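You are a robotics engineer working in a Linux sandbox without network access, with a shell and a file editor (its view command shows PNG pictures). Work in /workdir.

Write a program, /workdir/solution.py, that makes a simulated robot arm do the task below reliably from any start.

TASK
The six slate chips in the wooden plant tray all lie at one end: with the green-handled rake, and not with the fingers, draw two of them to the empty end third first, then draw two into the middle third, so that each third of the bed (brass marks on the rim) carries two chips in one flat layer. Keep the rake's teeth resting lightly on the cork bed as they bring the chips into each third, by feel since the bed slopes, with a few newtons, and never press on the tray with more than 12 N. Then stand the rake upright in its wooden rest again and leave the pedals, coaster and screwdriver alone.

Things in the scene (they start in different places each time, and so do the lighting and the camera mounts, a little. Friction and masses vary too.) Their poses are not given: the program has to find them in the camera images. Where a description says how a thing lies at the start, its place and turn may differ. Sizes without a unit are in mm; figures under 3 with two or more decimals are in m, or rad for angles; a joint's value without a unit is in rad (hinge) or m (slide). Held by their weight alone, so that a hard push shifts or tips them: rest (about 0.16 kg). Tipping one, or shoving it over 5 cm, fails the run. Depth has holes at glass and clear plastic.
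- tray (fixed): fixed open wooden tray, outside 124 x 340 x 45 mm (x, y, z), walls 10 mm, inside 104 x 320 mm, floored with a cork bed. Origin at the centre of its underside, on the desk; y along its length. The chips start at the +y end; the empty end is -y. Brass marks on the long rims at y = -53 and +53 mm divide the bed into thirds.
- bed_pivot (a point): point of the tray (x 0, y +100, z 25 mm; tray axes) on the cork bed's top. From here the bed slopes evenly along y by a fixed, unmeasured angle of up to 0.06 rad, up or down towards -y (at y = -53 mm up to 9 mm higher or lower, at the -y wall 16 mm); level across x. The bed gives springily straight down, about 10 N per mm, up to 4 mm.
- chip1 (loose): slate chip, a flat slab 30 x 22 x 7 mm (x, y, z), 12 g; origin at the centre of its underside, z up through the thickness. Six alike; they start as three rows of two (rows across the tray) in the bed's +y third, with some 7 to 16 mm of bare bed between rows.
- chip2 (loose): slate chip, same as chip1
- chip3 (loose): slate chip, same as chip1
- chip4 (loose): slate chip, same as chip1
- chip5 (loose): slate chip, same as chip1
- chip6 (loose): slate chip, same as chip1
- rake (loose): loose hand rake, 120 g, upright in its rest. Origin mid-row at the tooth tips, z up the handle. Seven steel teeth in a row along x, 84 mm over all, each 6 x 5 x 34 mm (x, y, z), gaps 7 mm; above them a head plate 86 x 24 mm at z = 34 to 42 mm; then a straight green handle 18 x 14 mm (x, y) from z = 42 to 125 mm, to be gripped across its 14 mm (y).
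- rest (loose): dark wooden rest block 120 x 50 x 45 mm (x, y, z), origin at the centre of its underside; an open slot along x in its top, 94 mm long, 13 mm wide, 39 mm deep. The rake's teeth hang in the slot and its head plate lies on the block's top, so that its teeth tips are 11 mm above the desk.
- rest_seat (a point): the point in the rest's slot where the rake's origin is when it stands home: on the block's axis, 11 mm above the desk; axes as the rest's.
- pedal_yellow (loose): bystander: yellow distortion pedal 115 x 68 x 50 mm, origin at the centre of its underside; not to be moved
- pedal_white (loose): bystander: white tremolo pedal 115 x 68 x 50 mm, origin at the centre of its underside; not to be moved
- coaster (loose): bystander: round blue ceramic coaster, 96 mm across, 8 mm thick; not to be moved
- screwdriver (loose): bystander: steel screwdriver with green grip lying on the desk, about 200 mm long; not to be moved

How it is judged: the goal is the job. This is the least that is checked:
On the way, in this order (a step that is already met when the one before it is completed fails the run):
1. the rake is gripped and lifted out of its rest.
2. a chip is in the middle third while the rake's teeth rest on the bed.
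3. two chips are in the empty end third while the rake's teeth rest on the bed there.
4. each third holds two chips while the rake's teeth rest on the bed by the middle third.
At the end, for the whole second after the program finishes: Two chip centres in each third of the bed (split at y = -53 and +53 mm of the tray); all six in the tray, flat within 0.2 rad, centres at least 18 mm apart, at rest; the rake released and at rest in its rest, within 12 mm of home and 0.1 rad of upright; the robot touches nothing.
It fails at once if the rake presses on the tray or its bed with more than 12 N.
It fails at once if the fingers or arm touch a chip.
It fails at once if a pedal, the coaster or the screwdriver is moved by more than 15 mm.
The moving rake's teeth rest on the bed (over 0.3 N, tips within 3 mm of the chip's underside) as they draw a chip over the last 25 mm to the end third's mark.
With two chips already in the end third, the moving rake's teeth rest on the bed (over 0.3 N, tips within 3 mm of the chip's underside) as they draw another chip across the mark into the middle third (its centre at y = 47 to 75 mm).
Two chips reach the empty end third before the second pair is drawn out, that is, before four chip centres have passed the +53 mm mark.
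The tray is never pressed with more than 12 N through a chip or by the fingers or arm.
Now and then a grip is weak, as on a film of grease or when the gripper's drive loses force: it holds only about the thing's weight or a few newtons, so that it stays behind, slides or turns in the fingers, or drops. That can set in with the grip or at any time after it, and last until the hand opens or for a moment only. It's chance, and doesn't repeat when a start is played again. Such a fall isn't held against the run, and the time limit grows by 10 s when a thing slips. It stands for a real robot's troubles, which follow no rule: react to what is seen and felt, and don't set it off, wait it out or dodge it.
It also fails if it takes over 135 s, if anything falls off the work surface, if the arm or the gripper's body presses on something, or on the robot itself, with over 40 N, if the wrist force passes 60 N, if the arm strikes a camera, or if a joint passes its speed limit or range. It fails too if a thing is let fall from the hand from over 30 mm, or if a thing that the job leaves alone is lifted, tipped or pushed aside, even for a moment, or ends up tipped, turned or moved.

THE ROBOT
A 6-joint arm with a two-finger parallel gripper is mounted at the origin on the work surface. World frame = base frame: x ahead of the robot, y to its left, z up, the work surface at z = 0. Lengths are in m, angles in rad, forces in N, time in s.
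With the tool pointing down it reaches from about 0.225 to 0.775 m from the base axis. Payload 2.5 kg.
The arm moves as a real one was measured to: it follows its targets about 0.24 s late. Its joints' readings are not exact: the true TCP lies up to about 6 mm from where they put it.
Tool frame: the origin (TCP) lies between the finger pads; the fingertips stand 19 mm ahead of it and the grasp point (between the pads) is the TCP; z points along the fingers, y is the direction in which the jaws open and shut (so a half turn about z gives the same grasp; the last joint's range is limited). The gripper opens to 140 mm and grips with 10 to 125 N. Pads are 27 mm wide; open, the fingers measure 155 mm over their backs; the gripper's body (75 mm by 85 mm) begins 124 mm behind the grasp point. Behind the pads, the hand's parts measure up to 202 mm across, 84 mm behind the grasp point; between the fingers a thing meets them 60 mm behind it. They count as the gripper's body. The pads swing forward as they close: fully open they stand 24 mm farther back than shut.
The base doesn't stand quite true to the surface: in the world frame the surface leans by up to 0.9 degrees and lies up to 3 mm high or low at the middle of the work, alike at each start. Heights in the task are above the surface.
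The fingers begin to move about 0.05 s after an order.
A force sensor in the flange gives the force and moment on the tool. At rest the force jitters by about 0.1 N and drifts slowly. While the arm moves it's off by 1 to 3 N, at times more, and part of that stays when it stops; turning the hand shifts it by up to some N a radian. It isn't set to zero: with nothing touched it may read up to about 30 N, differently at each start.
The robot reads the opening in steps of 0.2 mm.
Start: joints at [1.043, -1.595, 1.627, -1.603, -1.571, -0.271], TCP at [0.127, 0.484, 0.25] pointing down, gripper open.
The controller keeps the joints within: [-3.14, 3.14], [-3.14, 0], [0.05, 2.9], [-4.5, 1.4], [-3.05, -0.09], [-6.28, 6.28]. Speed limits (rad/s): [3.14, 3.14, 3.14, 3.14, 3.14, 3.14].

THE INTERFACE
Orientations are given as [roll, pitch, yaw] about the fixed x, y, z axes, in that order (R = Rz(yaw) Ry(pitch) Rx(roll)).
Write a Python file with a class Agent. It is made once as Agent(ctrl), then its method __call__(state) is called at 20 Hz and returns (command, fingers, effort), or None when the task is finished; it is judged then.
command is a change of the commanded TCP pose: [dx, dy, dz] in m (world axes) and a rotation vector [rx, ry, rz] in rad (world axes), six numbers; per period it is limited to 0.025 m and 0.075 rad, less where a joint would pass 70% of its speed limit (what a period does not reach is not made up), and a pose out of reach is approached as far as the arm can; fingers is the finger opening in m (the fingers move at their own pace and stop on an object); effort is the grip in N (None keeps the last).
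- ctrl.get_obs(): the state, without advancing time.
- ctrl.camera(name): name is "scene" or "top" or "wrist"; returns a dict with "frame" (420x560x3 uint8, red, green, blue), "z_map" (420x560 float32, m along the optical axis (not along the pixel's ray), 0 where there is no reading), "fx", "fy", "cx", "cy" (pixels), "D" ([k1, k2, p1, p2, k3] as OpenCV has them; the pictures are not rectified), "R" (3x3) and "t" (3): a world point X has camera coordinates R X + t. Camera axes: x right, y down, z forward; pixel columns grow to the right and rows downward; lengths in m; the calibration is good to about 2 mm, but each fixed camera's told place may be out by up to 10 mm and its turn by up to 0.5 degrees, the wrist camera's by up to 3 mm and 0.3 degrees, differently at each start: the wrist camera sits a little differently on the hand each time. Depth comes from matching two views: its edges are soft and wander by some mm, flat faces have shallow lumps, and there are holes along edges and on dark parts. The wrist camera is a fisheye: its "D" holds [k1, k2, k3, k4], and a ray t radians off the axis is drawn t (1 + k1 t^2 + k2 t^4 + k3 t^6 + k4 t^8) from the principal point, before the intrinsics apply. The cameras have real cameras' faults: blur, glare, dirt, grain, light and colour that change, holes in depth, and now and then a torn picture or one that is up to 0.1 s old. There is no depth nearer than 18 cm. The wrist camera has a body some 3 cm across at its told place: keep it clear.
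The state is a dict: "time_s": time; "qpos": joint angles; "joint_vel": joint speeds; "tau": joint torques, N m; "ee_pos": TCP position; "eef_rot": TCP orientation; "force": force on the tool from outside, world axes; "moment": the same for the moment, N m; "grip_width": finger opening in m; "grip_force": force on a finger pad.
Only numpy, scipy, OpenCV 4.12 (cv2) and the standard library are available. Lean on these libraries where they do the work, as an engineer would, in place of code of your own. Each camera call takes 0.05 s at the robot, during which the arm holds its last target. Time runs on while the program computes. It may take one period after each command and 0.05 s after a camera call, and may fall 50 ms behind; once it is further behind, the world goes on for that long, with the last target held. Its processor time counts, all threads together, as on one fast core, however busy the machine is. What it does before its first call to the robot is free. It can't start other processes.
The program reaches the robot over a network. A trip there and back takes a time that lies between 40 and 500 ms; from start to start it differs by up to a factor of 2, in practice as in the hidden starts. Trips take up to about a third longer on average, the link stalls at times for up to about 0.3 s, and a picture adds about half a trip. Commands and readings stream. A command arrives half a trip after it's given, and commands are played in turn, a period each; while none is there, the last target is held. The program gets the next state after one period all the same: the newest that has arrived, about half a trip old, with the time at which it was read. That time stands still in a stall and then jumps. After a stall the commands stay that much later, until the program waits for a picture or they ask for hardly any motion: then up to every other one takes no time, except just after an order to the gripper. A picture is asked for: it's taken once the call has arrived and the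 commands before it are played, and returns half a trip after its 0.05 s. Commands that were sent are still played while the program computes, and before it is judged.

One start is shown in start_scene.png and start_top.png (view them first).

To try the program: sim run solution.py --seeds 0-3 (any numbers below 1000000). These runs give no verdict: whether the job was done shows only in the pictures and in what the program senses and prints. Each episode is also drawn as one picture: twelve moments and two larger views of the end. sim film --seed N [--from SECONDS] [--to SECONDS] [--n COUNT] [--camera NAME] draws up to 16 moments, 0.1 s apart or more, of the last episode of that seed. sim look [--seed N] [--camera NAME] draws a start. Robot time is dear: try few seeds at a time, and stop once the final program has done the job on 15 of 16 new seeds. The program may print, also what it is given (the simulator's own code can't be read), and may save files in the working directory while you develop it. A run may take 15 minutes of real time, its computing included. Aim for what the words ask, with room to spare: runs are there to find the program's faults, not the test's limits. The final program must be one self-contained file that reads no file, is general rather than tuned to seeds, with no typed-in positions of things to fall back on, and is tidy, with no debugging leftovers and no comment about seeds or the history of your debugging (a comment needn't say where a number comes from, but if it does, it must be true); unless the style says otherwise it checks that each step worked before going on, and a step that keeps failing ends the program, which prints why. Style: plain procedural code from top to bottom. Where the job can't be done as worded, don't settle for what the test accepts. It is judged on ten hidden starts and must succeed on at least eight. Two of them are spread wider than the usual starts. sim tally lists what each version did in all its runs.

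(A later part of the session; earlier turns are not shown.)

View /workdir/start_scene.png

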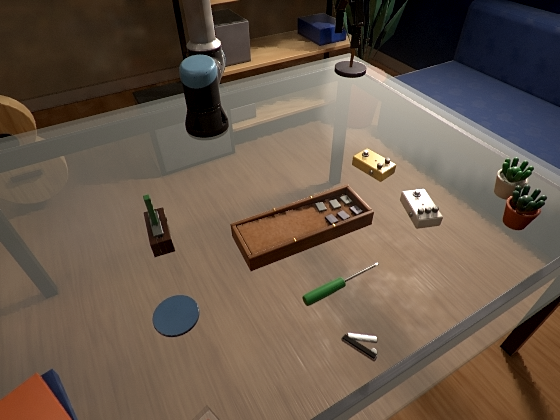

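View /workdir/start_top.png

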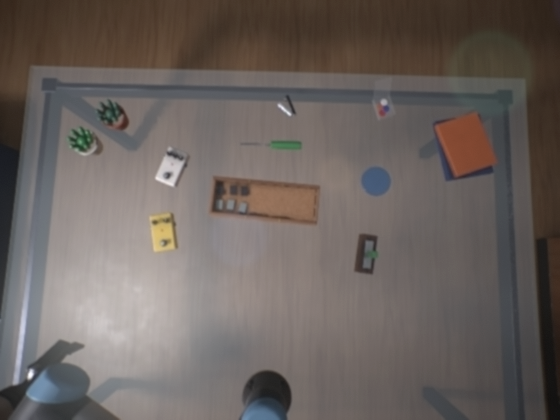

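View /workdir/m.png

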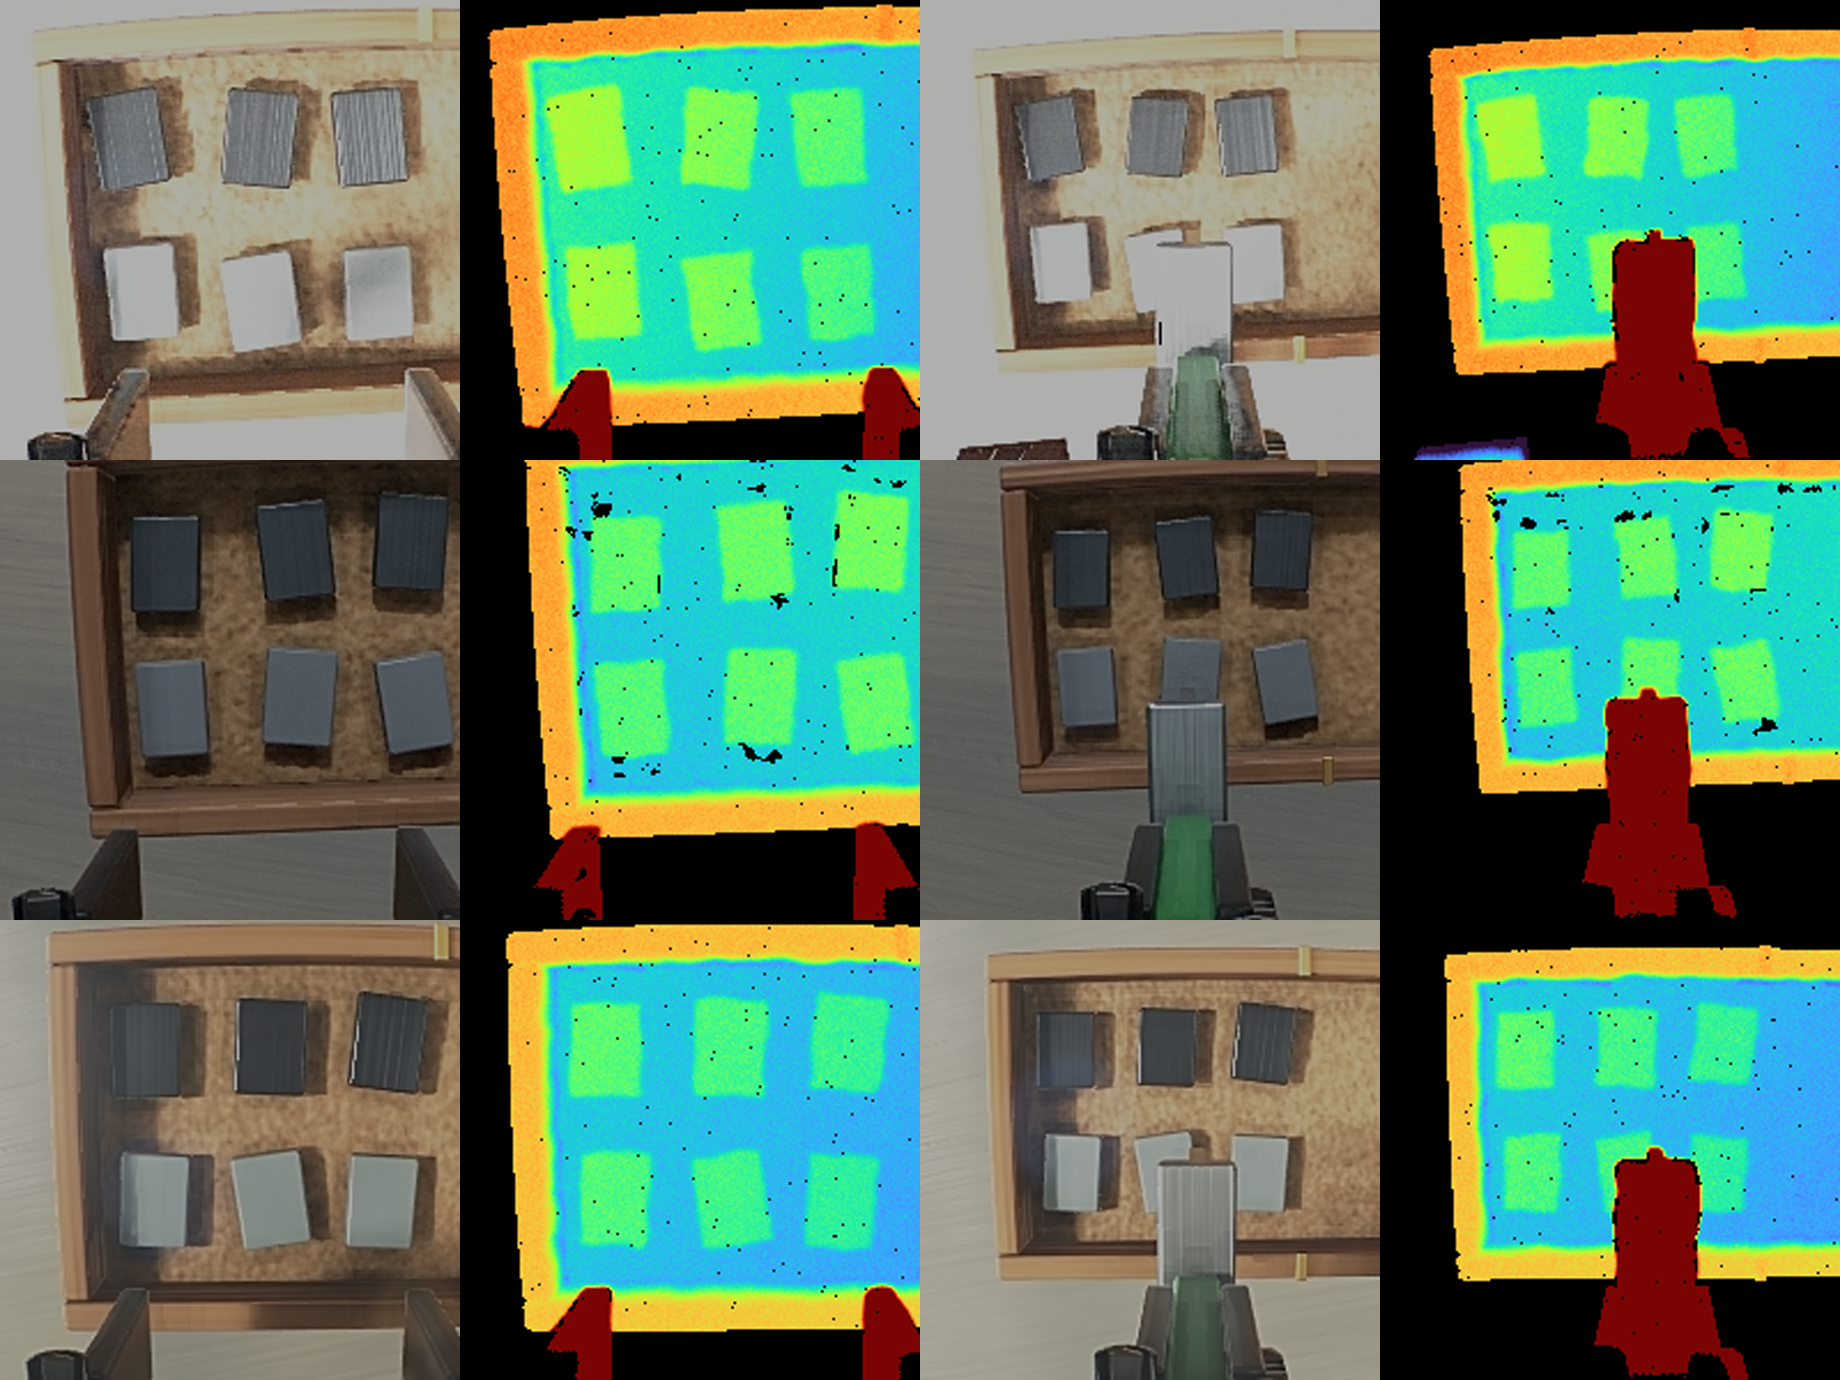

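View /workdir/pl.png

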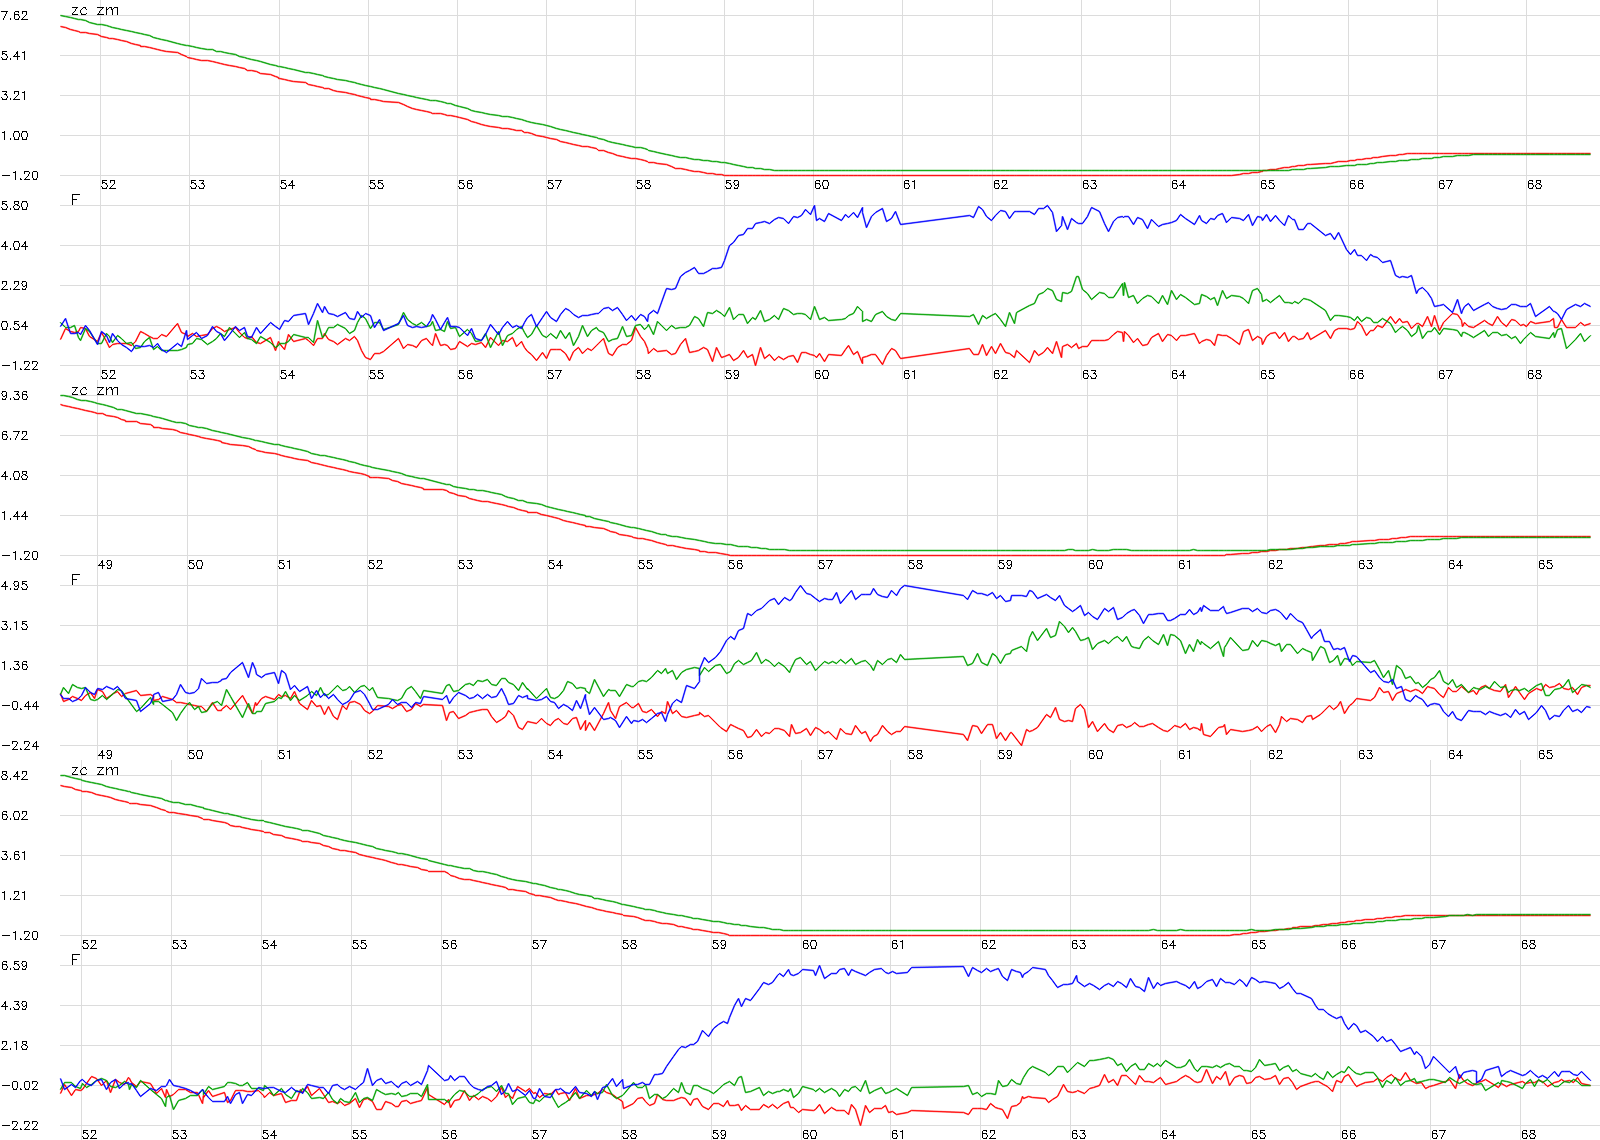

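```bash
cd /workdir; cat > head.py <<'E'
"""Spread six slate chips over the thirds of a tray with a hand rake.

The top camera finds the tray and the rake's rest roughly. The wrist camera measures the
rest, the tray, the chips and the rake's place in the fingers. The teeth are lowered by
feel into the gap behind a pair of chips and drawn along the bed under force control.
Steps that move the robot are generators which yield one command a period.
Units are m, rad, N and s. A pose is a 4x4 matrix.
"""
from types import SimpleNamespace

import cv2
import numpy as np
from scipy.optimize import least_squares
from scipy.spatial.transform import Rotation

DT = 0.05

# Sizes of the things.
TRAY_SIZE = np.array([0.124, 0.340])
THIRD_MARK = 0.053
CHIP_SIZE = np.array([0.030, 0.022])
CHIP_HEIGHT = 0.007
REST_SIZE = np.array([0.120, 0.050])
REST_HEIGHT = 0.045
PLATE_SIZE = np.array([0.086, 0.024])
PLATE_TOP = 0.042
TOOTH_LENGTH = 0.034
TOOTH_THICKNESS = 0.005
HANDLE_SIZE = np.array([0.018, 0.014])
HANDLE_TOP = 0.125

# How the job is done.
GRIP_HEIGHT = 0.078         # TCP above the tooth tips
GRIP_FORCE = 80.0
OPEN_WIDTH = 0.060
CARRY_HEIGHT = 0.075        # tooth tips above the desk
VIEW_OFFSET = 0.085         # the rake is held this far aside, so that it hides no chip
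GOALS = (-0.100, 0.0)       # where along the tray the first and the second pair go
GOAL_TOLERANCE = 0.035
TOUCH_FORCE = 2.2
DRAW_FORCE = 4.0
DRAW_SPEED = 0.016
FORCE_GAIN = 0.00011        # m/s of height per N of error

PIXEL_RAYS = {}


class Failure(Exception):
    """A step cannot be done; the text says why."""


# ---------------------------------------------------------------- geometry

def pose(position=(0, 0, 0), roll=0.0, pitch=0.0, yaw=0.0):
    matrix = np.eye(4)
    matrix[:3, :3] = Rotation.from_euler("xyz", [roll, pitch, yaw]).as_matrix()
    matrix[:3, 3] = position
    return matrix


def shifted(frame, offset):
    """The pose moved along the world's axes."""
    return pose(offset) @ frame


def to_world(frame, points):
    return np.asarray(points) @ frame[:3, :3].T + frame[:3, 3]


def to_local(frame, points):
    return (np.asarray(points) - frame[:3, 3]) @ frame[:3, :3]


def yaw_of(frame):
    return np.arctan2(frame[1, 0], frame[0, 0])


def corners(frame, size):
    return to_world(frame, np.array([[1, 1, 0], [1, -1, 0], [-1, -1, 0], [-1, 1, 0]]) * [*size / 2, 0])


def robust_plane(xy, z, start, scale):
    """Coefficients of z = a + b x + c y, heedless of points more than a few scales off it."""
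    terms = np.c_[np.ones(len(z)), xy]
    return least_squares(lambda k: terms @ k - z, start, jac=lambda k: terms,
                         loss="cauchy", f_scale=scale, x_scale="jac").x


# ---------------------------------------------------------------- seeing

def lens(camera):
    matrix = np.array([[camera["fx"], 0, camera["cx"]], [0, camera["fy"], camera["cy"]], [0, 0, 1.0]])
    return matrix, np.asarray(camera["D"], float)


def take_picture(ctrl, name):
    """The camera's dict, with its pose and the world point of each pixel (NaN without depth)."""
    camera = dict(ctrl.camera(name))
    depth = camera["z_map"]
    if name not in PIXEL_RAYS:
        pixels = np.indices(depth.shape, float)[::-1].reshape(2, -1).T.copy()
        undistort = cv2.fisheye.undistortPoints if name == "wrist" else cv2.undistortPoints
        rays = undistort(pixels[:, None], *lens(camera)).reshape(*depth.shape, 2)
        PIXEL_RAYS[name] = np.dstack([rays, np.ones(depth.shape)])
    camera["pose"] = np.linalg.inv(np.block([[camera["R"], np.c_[camera["t"]]], [0, 0, 0, 1]]))
    seen = depth > 0
    camera["points"] = to_world(camera["pose"], PIXEL_RAYS[name][seen] * depth[seen][:, None])
    camera["colours"] = camera["frame"][seen].astype(float)
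    return camera


def is_green(colours):
    red, green, blue = colours.T
    return (green > 1.15 * red + 3) & (green > 1.05 * blue + 3)


def sample_colours(camera, points):
    """Colours of the wrist picture at a 2-D array of world points."""
    local = to_local(camera["pose"], points).reshape(-1, 1, 3)
    pixels, _ = cv2.fisheye.projectPoints(local, np.zeros(3), np.zeros(3), *lens(camera))
    pixels = pixels.reshape(*points.shape[:2], 2).astype(np.float32)
    return cv2.remap(camera["frame"].astype(np.float32), pixels, None, cv2.INTER_CUBIC)


def match_rectangle(xy, centre, reach, size, yaws, cell, rim):
    """Best place for a rectangle filled with the points and with a bare rim: (score, pose)."""
    count = int(2 * reach / cell)
    edges = (np.arange(count + 1) - count / 2) * cell
    grid = (np.histogram2d(*(xy - centre).T, bins=[edges, edges])[0] > 0).astype(np.float32)
    grid = cv2.morphologyEx(grid, cv2.MORPH_CLOSE, np.ones((3, 3)))
    half = int((np.hypot(*size) / 2 + rim) / cell) + 1
    u, v = np.mgrid[-half:half + 1, -half:half + 1] * cell
    best = (-np.inf, None)
    for yaw in yaws:
        outside = np.maximum(abs(u * np.cos(yaw) + v * np.sin(yaw)) - size[0] / 2,
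                             abs(v * np.cos(yaw) - u * np.sin(yaw)) - size[1] / 2)
        body = np.clip(0.5 - outside / cell, 0, 1)
        border = np.clip(0.5 - (outside - rim) / cell, 0, 1) - body
        template = (body / body.sum() - 0.5 * border / border.sum()).astype(np.float32)
        scores = cv2.filter2D(grid, -1, template, borderType=cv2.BORDER_CONSTANT)
        peak = np.unravel_index(scores.argmax(), scores.shape)
        if scores[peak] > best[0]:
            best = (scores[peak], pose([*(centre + edges[list(peak)] + cell / 2), 0], yaw=yaw))
    return best


def fit_outline(points, frame, size):
    """Refine a box's pose on the outermost points along each of its four sides."""
    local = to_local(frame, points)[:, :2]
    local = local[(abs(local) < size / 2 + 0.008).all(axis=1)]
    edge, normals, distances = [], [], []
    for axis in (0, 1):
        along = size[1 - axis] / 2 - 0.008
        for station in np.arange(-along, along, 0.005):
            strip = local[abs(local[:, 1 - axis] - station - 0.0025) < 0.0025]
            if len(strip) < 20:
                continue
            strip = strip[strip[:, axis].argsort()]
            for sign, point in ((-1, strip[2]), (1, strip[-3])):
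                if sign * point[axis] > size[axis] / 2 - 0.008:
                    edge.append([*point, 0])
                    normals.append(sign * np.eye(3)[axis])
                    distances.append(size[axis] / 2)
    if len(edge) < 12:
        return None

    def misfit(k):
        return (to_local(pose([k[0], k[1], 0], yaw=k[2]), edge) * normals).sum(axis=1) - distances

    k = least_squares(misfit, np.zeros(3), loss="cauchy", f_scale=0.001, x_scale=[1, 1, 10]).x
    return frame @ pose([k[0], k[1], 0], yaw=k[2])


def snap_to_edges(camera, frame, size, visible_from=-np.inf, turn=0.1):
    """Move a rectangle found in the depth onto its sharper edges in the colour picture.

    Only the part of its outline beyond x = visible_from is used.
    """
    points, normals = [], []
    for axis in (0, 1):
        for sign in (-1, 1):
            for station in np.arange(0.002, size[1 - axis] - 0.001, 0.001) - size[1 - axis] / 2:
                normal = sign * np.eye(3)[axis]
                point = normal * size[axis] / 2 + station * np.eye(3)[1 - axis]
                if point[0] > visible_from:
                    points.append(point)
                    normals.append(normal)
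    points, normals = np.array(points), np.array(normals)
    step, count = 0.0002, 25
    offsets = np.arange(-count, count + 1) * step
    colours = sample_colours(camera, to_world(frame, points[:, None] + offsets[:, None] * normals[:, None]))
    contrast = np.linalg.norm(np.gradient(np.sqrt(np.maximum(colours, 0) + 10), axis=1), axis=2)
    contrast /= contrast.max(axis=1, keepdims=True) + np.median(contrast)
    shifts = np.arange(-10, 11) * step
    trials = np.stack(np.meshgrid(shifts, shifts, np.linspace(-turn, turn, 11)), -1).reshape(-1, 3)
    outward = trials @ np.c_[normals[:, :2], np.cross(points, normals)[:, 2]].T
    index = np.clip(np.rint(outward / step).astype(int) + count, 0, 2 * count)
    scores = contrast[np.arange(len(points)), index].mean(axis=1)
    x, y, yaw = trials[(scores - 0.03 * (outward ** 2).mean(axis=1) / 0.001 ** 2).argmax()]
    return frame @ pose([x, y, 0], yaw=yaw)


def survey(camera):
    """Rough poses of the tray and the rest from the top camera, or None."""
    points = camera["points"]
    radius = np.hypot(points[:, 0], points[:, 1])
    near = (radius > 0.15) & (radius < 0.9) & (points[:, 2] < 0.17)
    raised = points[near & (points[:, 2] > 0.005), :2]
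    yaws = np.radians(np.arange(-90, 90, 4))
    score, tray = match_rectangle(raised, np.array([0.45, 0]), 0.6, TRAY_SIZE, yaws, 0.005, 0.015)
    tall = points[near & (points[:, 2] > 0.085), :2]
    green = points[near & (points[:, 2] > 0.06) & is_green(camera["colours"]), :2]
    rests = []
    for spots in (green, tall):
        while len(spots):
            together = np.linalg.norm(spots - spots[0], axis=1) < 0.04
            centre, spots = spots[together].mean(axis=0), spots[~together]
            fit, rest = match_rectangle(raised, centre, 0.1, REST_SIZE, yaws, 0.004, 0.015)
            if fit > 0.6 and np.linalg.norm(rest[:2, 3] - centre) < 0.025:
                rests.append((fit, rest))
        if rests and score > 0.7:
            return tray, max(rests, key=lambda found: found[0])[1]
    return None


def locate_box(points, guess, size):
    """Pose of the tray or the rest in the wrist camera's points, given a guess, or None."""
    yaws = yaw_of(guess) + np.linspace(-0.14, 0.14, 15)
    score, frame = match_rectangle(points[:, :2], guess[:2, 3], size.max() / 2 + 0.05, size, yaws, 0.003, 0.01)
    return fit_outline(points, frame, size) if score > 0.5 else None


def see_rest(camera, guess):
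    """Pose of the rest, with its origin in the middle of its top, or None."""
    points = camera["points"]
    rest = locate_box(points[(points[:, 2] > 0.012) & (points[:, 2] < 0.07)], guess, REST_SIZE)
    if rest is None:
        return None
    x, y, z = to_local(rest, points).T
    top = (abs(x) < 0.056) & (abs(y) > 0.016) & (abs(y) < 0.022) & (abs(z - REST_HEIGHT) < 0.018)
    return shifted(rest, [0, 0, np.median(z[top])]) if top.sum() > 50 else None


def see_standing_rake(camera, rest):
    """Pose of the rake if it stands in the rest, else None."""
    local = to_local(rest, camera["points"])
    local = local[(abs(local[:, :2]) < 0.025).all(axis=1)]
    top = local[abs(local[:, 2] - (HANDLE_TOP - TOOTH_LENGTH)) < 0.006]
    plate = local[abs(local[:, 2] - (PLATE_TOP - TOOTH_LENGTH)) < 0.003]
    if len(top) < 100 or len(plate) < 100:
        return None
    x, y = np.percentile(top[:, :2], [3, 97], axis=0).mean(axis=0)
    return rest @ pose([x, y, -TOOTH_LENGTH])


def see_held_rake(camera, mount):
    """Pose of the rake in the tool's frame, or None if it does not hang between the pads."""
    tool = camera["pose"] @ np.linalg.inv(mount)
    upright = tool @ pose(roll=np.pi)
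    local = to_local(upright, camera["points"])
    local = local[(abs(local[:, 1]) < 0.02) & (abs(local[:, 0]) < 0.07) & (local[:, 2] > -0.115)]
    x, y, z = local.T
    ahead = (x > 0.022) & (x < 0.036) & (abs(y) < 0.008) & (z < -0.01)
    if ahead.sum() < 60:
        return None
    level = np.percentile(z[ahead], 70)
    plate = (x > 0.018) & (abs(z - level) < 0.006)
    middle = np.percentile(y[plate], [3, 97]).mean()
    face = (abs(y - middle) < 0.004) & (x > -0.012) & (x < 0.025) & (z > level + 0.008) & (z < 0.02)
    if face.sum() < 30 or not 0.018 < np.ptp(np.percentile(y[plate], [1, 99])) < 0.031:
        return None
    plate &= abs(y - middle) < 0.008

    def rake_at(k):
        return pose([k[0], middle, k[1]], pitch=k[2])

    def misfit(k):
        return np.r_[to_local(rake_at(k), local[face])[:, 0] - HANDLE_SIZE[0] / 2,
                     to_local(rake_at(k), local[plate])[:, 2] - PLATE_TOP]

    k = least_squares(misfit, [0, level - PLATE_TOP, 0], loss="soft_l1", f_scale=0.0005, x_scale=[1, 1, 10]).x
    head = upright @ rake_at(k) @ pose([0, 0, PLATE_TOP])
    side = to_local(head, snap_to_edges(camera, head, PLATE_SIZE, visible_from=0.018, turn=0)[:3, 3])[1]
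    return pose(roll=np.pi) @ rake_at(k) @ pose([0, side, 0])


def see_tray(camera, guess):
    """The bed's pose and the six chips' poses on it, or None.

    The bed's origin is the middle of its top, and its y axis follows the slope.
    """
    points = camera["points"]
    points = points[(points[:, 2] > -0.005) & (points[:, 2] < 0.066)]
    tray = locate_box(points[points[:, 2] > 0.005], guess, TRAY_SIZE)
    if tray is None:
        return None
    local = to_local(tray, points)
    inside = (abs(local[:, :2]) < TRAY_SIZE / 2 - 0.016).all(axis=1)
    floor = local[inside][::5]
    stations = np.arange(-0.12, 0.121, 0.04)
    strips = [floor[abs(floor[:, 1] - station) < 0.02, 2] for station in stations]
    if min(map(len, strips)) < 30:
        return None
    slope, height = np.polyfit(stations, [np.percentile(strip, 20) for strip in strips], 1)
    height, across, slope = robust_plane(floor[:, :2], floor[:, 2], [height, 0, slope], 0.0006)
    bed = tray @ pose([0, 0, height], roll=np.arctan(slope))
    local = to_local(bed, points)
    above = local[:, 2] - across * local[:, 0]
    inside = (abs(local[:, :2]) < TRAY_SIZE / 2 - 0.012).all(axis=1)
    tops = local[inside & (abs(above - CHIP_HEIGHT) < 0.0035), :2]
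    chips = []
    for _ in range(6):
        score, chip = match_rectangle(tops, np.zeros(2), 0.17, CHIP_SIZE, [0, np.pi / 4], 0.004, 0.004)
        score, chip = match_rectangle(tops, chip[:2, 3], 0.036, CHIP_SIZE,
                                      np.radians(np.arange(-90, 90, 5)), 0.001, 0.003)
        if score < 0.5:
            return None
        tops = tops[(abs(to_local(chip, np.c_[tops, np.zeros(len(tops))])[:, :2]) > CHIP_SIZE / 2 + 0.002).any(axis=1)]
        chips.append(np.linalg.inv(bed) @ snap_to_edges(camera, bed @ shifted(chip, [0, 0, CHIP_HEIGHT]), CHIP_SIZE))
    return bed, chips
E
cat > t1.py <<'E'
from head import *
import head,pickle,time
np.set_printoptions(precision=2,suppress=True,linewidth=200)
def cam(c,name='wrist'): return take_picture(SimpleNamespace(camera=lambda n:c),name)
def s(T): return None if T is None else np.r_[T[:3,3]*1e3,np.degrees(Rotation.from_matrix(T[:3,:3]).as_euler('xyz'))]
def draw(c,im,T,size,col,k=4):
    P=corners(T,size); P=np.vstack([np.linspace(P[i],P[(i+1)%4],12) for i in range(4)])
    px=cv2.fisheye.projectPoints(to_local(c['pose'],P)[:,None],np.zeros(3),np.zeros(3),*lens(c))[0][:,0]
    cv2.polylines(im,[(((px+.5)*k-.5)*16).astype('i4')],True,col,1,cv2.LINE_AA,4)
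if __name__=='__main__':
  rows=[]
  for f in ('544','648','452'):
    pics,log=pickle.load(open(f'd/a_{f}.pkl','rb'))
    t=time.time(); tray,rest=survey(cam(pics['top'],'top')); print(f,s(tray),s(rest),time.time()-t)
    c=cam(pics['rest']); st=c['st']; mount=np.linalg.inv(pose(st['ee_pos'],*st['eef_rot']))@c['pose']
    for k in ('rest','pre','grip','held'):
        c=cam(pics[k]); R=see_rest(c,rest); print(k,s(R),R is not None and s(see_standing_rake(c,R)))
    for k in ('rest','grip','held','hover0','hover1','hover2','touch'): print(k,s(see_held_rake(cam(pics[k]),mount)))
    row=[]
    for k in ('tray','chips','hover2'):
        c=cam(pics[k]); t=time.time(); o=see_tray(c,tray); t=time.time()-t
        im=cv2.resize(c['frame'][...,::-1],None,fx=4,fy=4,interpolation=cv2.INTER_CUBIC)
        if o:
            bed,chips=o; print(k,s(bed),t); chips.sort(key=lambda c:(c[0,3]>0,c[1,3])); print(np.array([s(x)[[0,1,5]] for x in chips]).T.ravel())
            for x in chips: draw(c,im,bed@x,CHIP_SIZE,(0,0,255))
        if k=='hover2': draw(c,im,c['pose']@np.linalg.inv(mount)@see_held_rake(c,mount)@pose([0,0,PLATE_TOP]),PLATE_SIZE,(0,255,0))
        row.append(im[360:960,(540 if k=='tray' else 740):][:,:640])
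    rows.append(np.hstack(row))
  cv2.imwrite('m.png',np.vstack(rows))
E
OMP_NUM_THREADS=1 python3 t1.py
```

View /workdir/m.png

```text
544 [542.5  17.5   0.    0.    0.  -14. ] [418.03 220.11   0.     0.     0.   -10.  ] 0.18335437774658203
rest [410.71 222.93  50.41   0.     0.    -7.42] [410.93 220.71  16.41   0.     0.    -7.42]
pre [410.37 222.8   50.23   0.     0.    -7.35] [410.9  220.52  16.23   0.     0.    -7.35]
grip [410.21 222.84  50.56   0.     0.    -7.54] [412.47 215.22  16.56   0.     0.    -7.54]
held None False
rest None
grip [ -0.72   0.14  86.92 180.     0.36   0.  ]
held [ -0.18   0.14  87.15 180.     0.73   0.  ]
hover0 [  0.    -0.05  87.11 180.     0.78   0.  ]
hover1 [ -0.81  -0.56  86.94 180.     0.29   0.  ]
hover2 [ -0.37   0.01  87.1  180.     0.56   0.  ]
touch [ -0.62   0.09  87.09 180.     0.46   0.  ]
tray [537.68  20.31  25.41   3.09  -0.   -11.19] 0.3034367561340332
[-25.92 -26.52 -21.14  23.79  24.87  25.94  66.66 103.7  141.07  66.52 102.45 142.05   1.56   6.15   0.73   3.85  -8.85   6.15]
chips [538.26  18.55  25.04   3.18   0.   -11.08] 0.2964131832122803
[-26.21 -26.5  -21.1   23.25  24.5   26.66  69.73 106.5  143.5   71.08 104.5  144.92   1.56   6.15   1.15   2.71  -8.85   5.  ]
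648 [647.5   7.5   0.    0.    0.   10. ] [380.52 359.     0.     0.     0.     6.  ] 0.1446385383605957
rest [389.92 354.28  50.82   0.     0.     3.71] [388.47 351.04  16.82   0.     0.     3.71]
pre [389.56 353.98  50.85   0.     0.     3.78] [387.92 350.36  16.85   0.     0.     3.78]
grip [401.76 354.76  51.12   0.     0.     3.81] None
held None False
rest None
grip [ -0.11  -2.84  84.63 180.     0.66   0.  ]
held [  0.52  -3.04  84.72 180.     1.02   0.  ]
hover0 [  0.85  -2.13  85.01 180.     1.28   0.  ]
hover1 [  0.34  -2.12  84.78 180.     0.95   0.  ]
hover2 [ -0.21  -2.09  84.59 180.     0.57   0.  ]
touch [ -0.28  -2.24  84.63 180.     0.57   0.  ]
tray [657.79  -4.27  30.88  -0.82   0.    12.28] 0.2828855514526367
[-24.63 -21.95 -23.92  25.5   23.55  21.1   66.77 102.85 143.75  67.5  102.9  142.7    8.44  -6.15   1.56  -6.15   3.85  -3.44]
chips [658.56  -3.36  31.18  -0.81   0.    12.28] 0.28122949600219727
[-24.45 -21.7  -23.69  25.53  23.5   21.08  67.28 103.43 144.37  67.9  103.5  143.34   8.85  -5.     1.56  -7.29   5.    -2.71]
hover2 [658.24  -3.14  31.09  -0.81   0.    12.28] 0.2700014114379883
[-24.68 -17.74 -23.42  25.5   23.66  21.21  66.44 107.33 142.59  67.5  102.92 142.52   8.85  87.29   1.56  -5.     5.    -2.71]
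452 [452.5  62.5   0.    0.    0.  -10. ] [369.97 329.33   0.     0.     0.     6.  ] 0.15415716171264648
rest [361.67 331.03  48.92   0.     0.     4.82] [362.38 329.56  14.92   0.     0.     4.82]
pre [361.44 331.46  49.11   0.     0.     4.89] [361.11 330.5   15.11   0.     0.     4.89]
grip [361.68 331.69  49.53   0.     0.     4.7 ] None
held None False
rest None
grip [  0.66  -0.06  84.85 180.     1.34   0.  ]
held [  0.67   1.21  84.84 180.     1.34   0.  ]
hover0 [  0.81   0.87  84.8  180.     1.49   0.  ]
hover1 [  0.69   1.01  84.86 180.     1.42   0.  ]
hover2 [  1.26   1.03  85.02 180.     1.8    0.  ]
touch [  0.91  -0.17  84.98 180.     1.57   0.  ]
tray [443.39  59.13  24.99   1.29   0.    -9.58] 0.2633645534515381
[-22.94 -22.08 -22.48  26.88  25.3   24.7   69.05 104.34 141.7   67.27 102.3  142.5   -3.85   8.44  -5.    -6.15  -2.29   1.15]
chips [443.95  59.81  25.5    1.38   0.    -9.52] 0.27336549758911133
[-23.27 -22.14 -22.28  26.77  25.5   24.9   69.79 104.77 141.77  68.28 104.5  143.1   -2.71   8.85  -2.71  -7.29  -0.42  -1.15]
```

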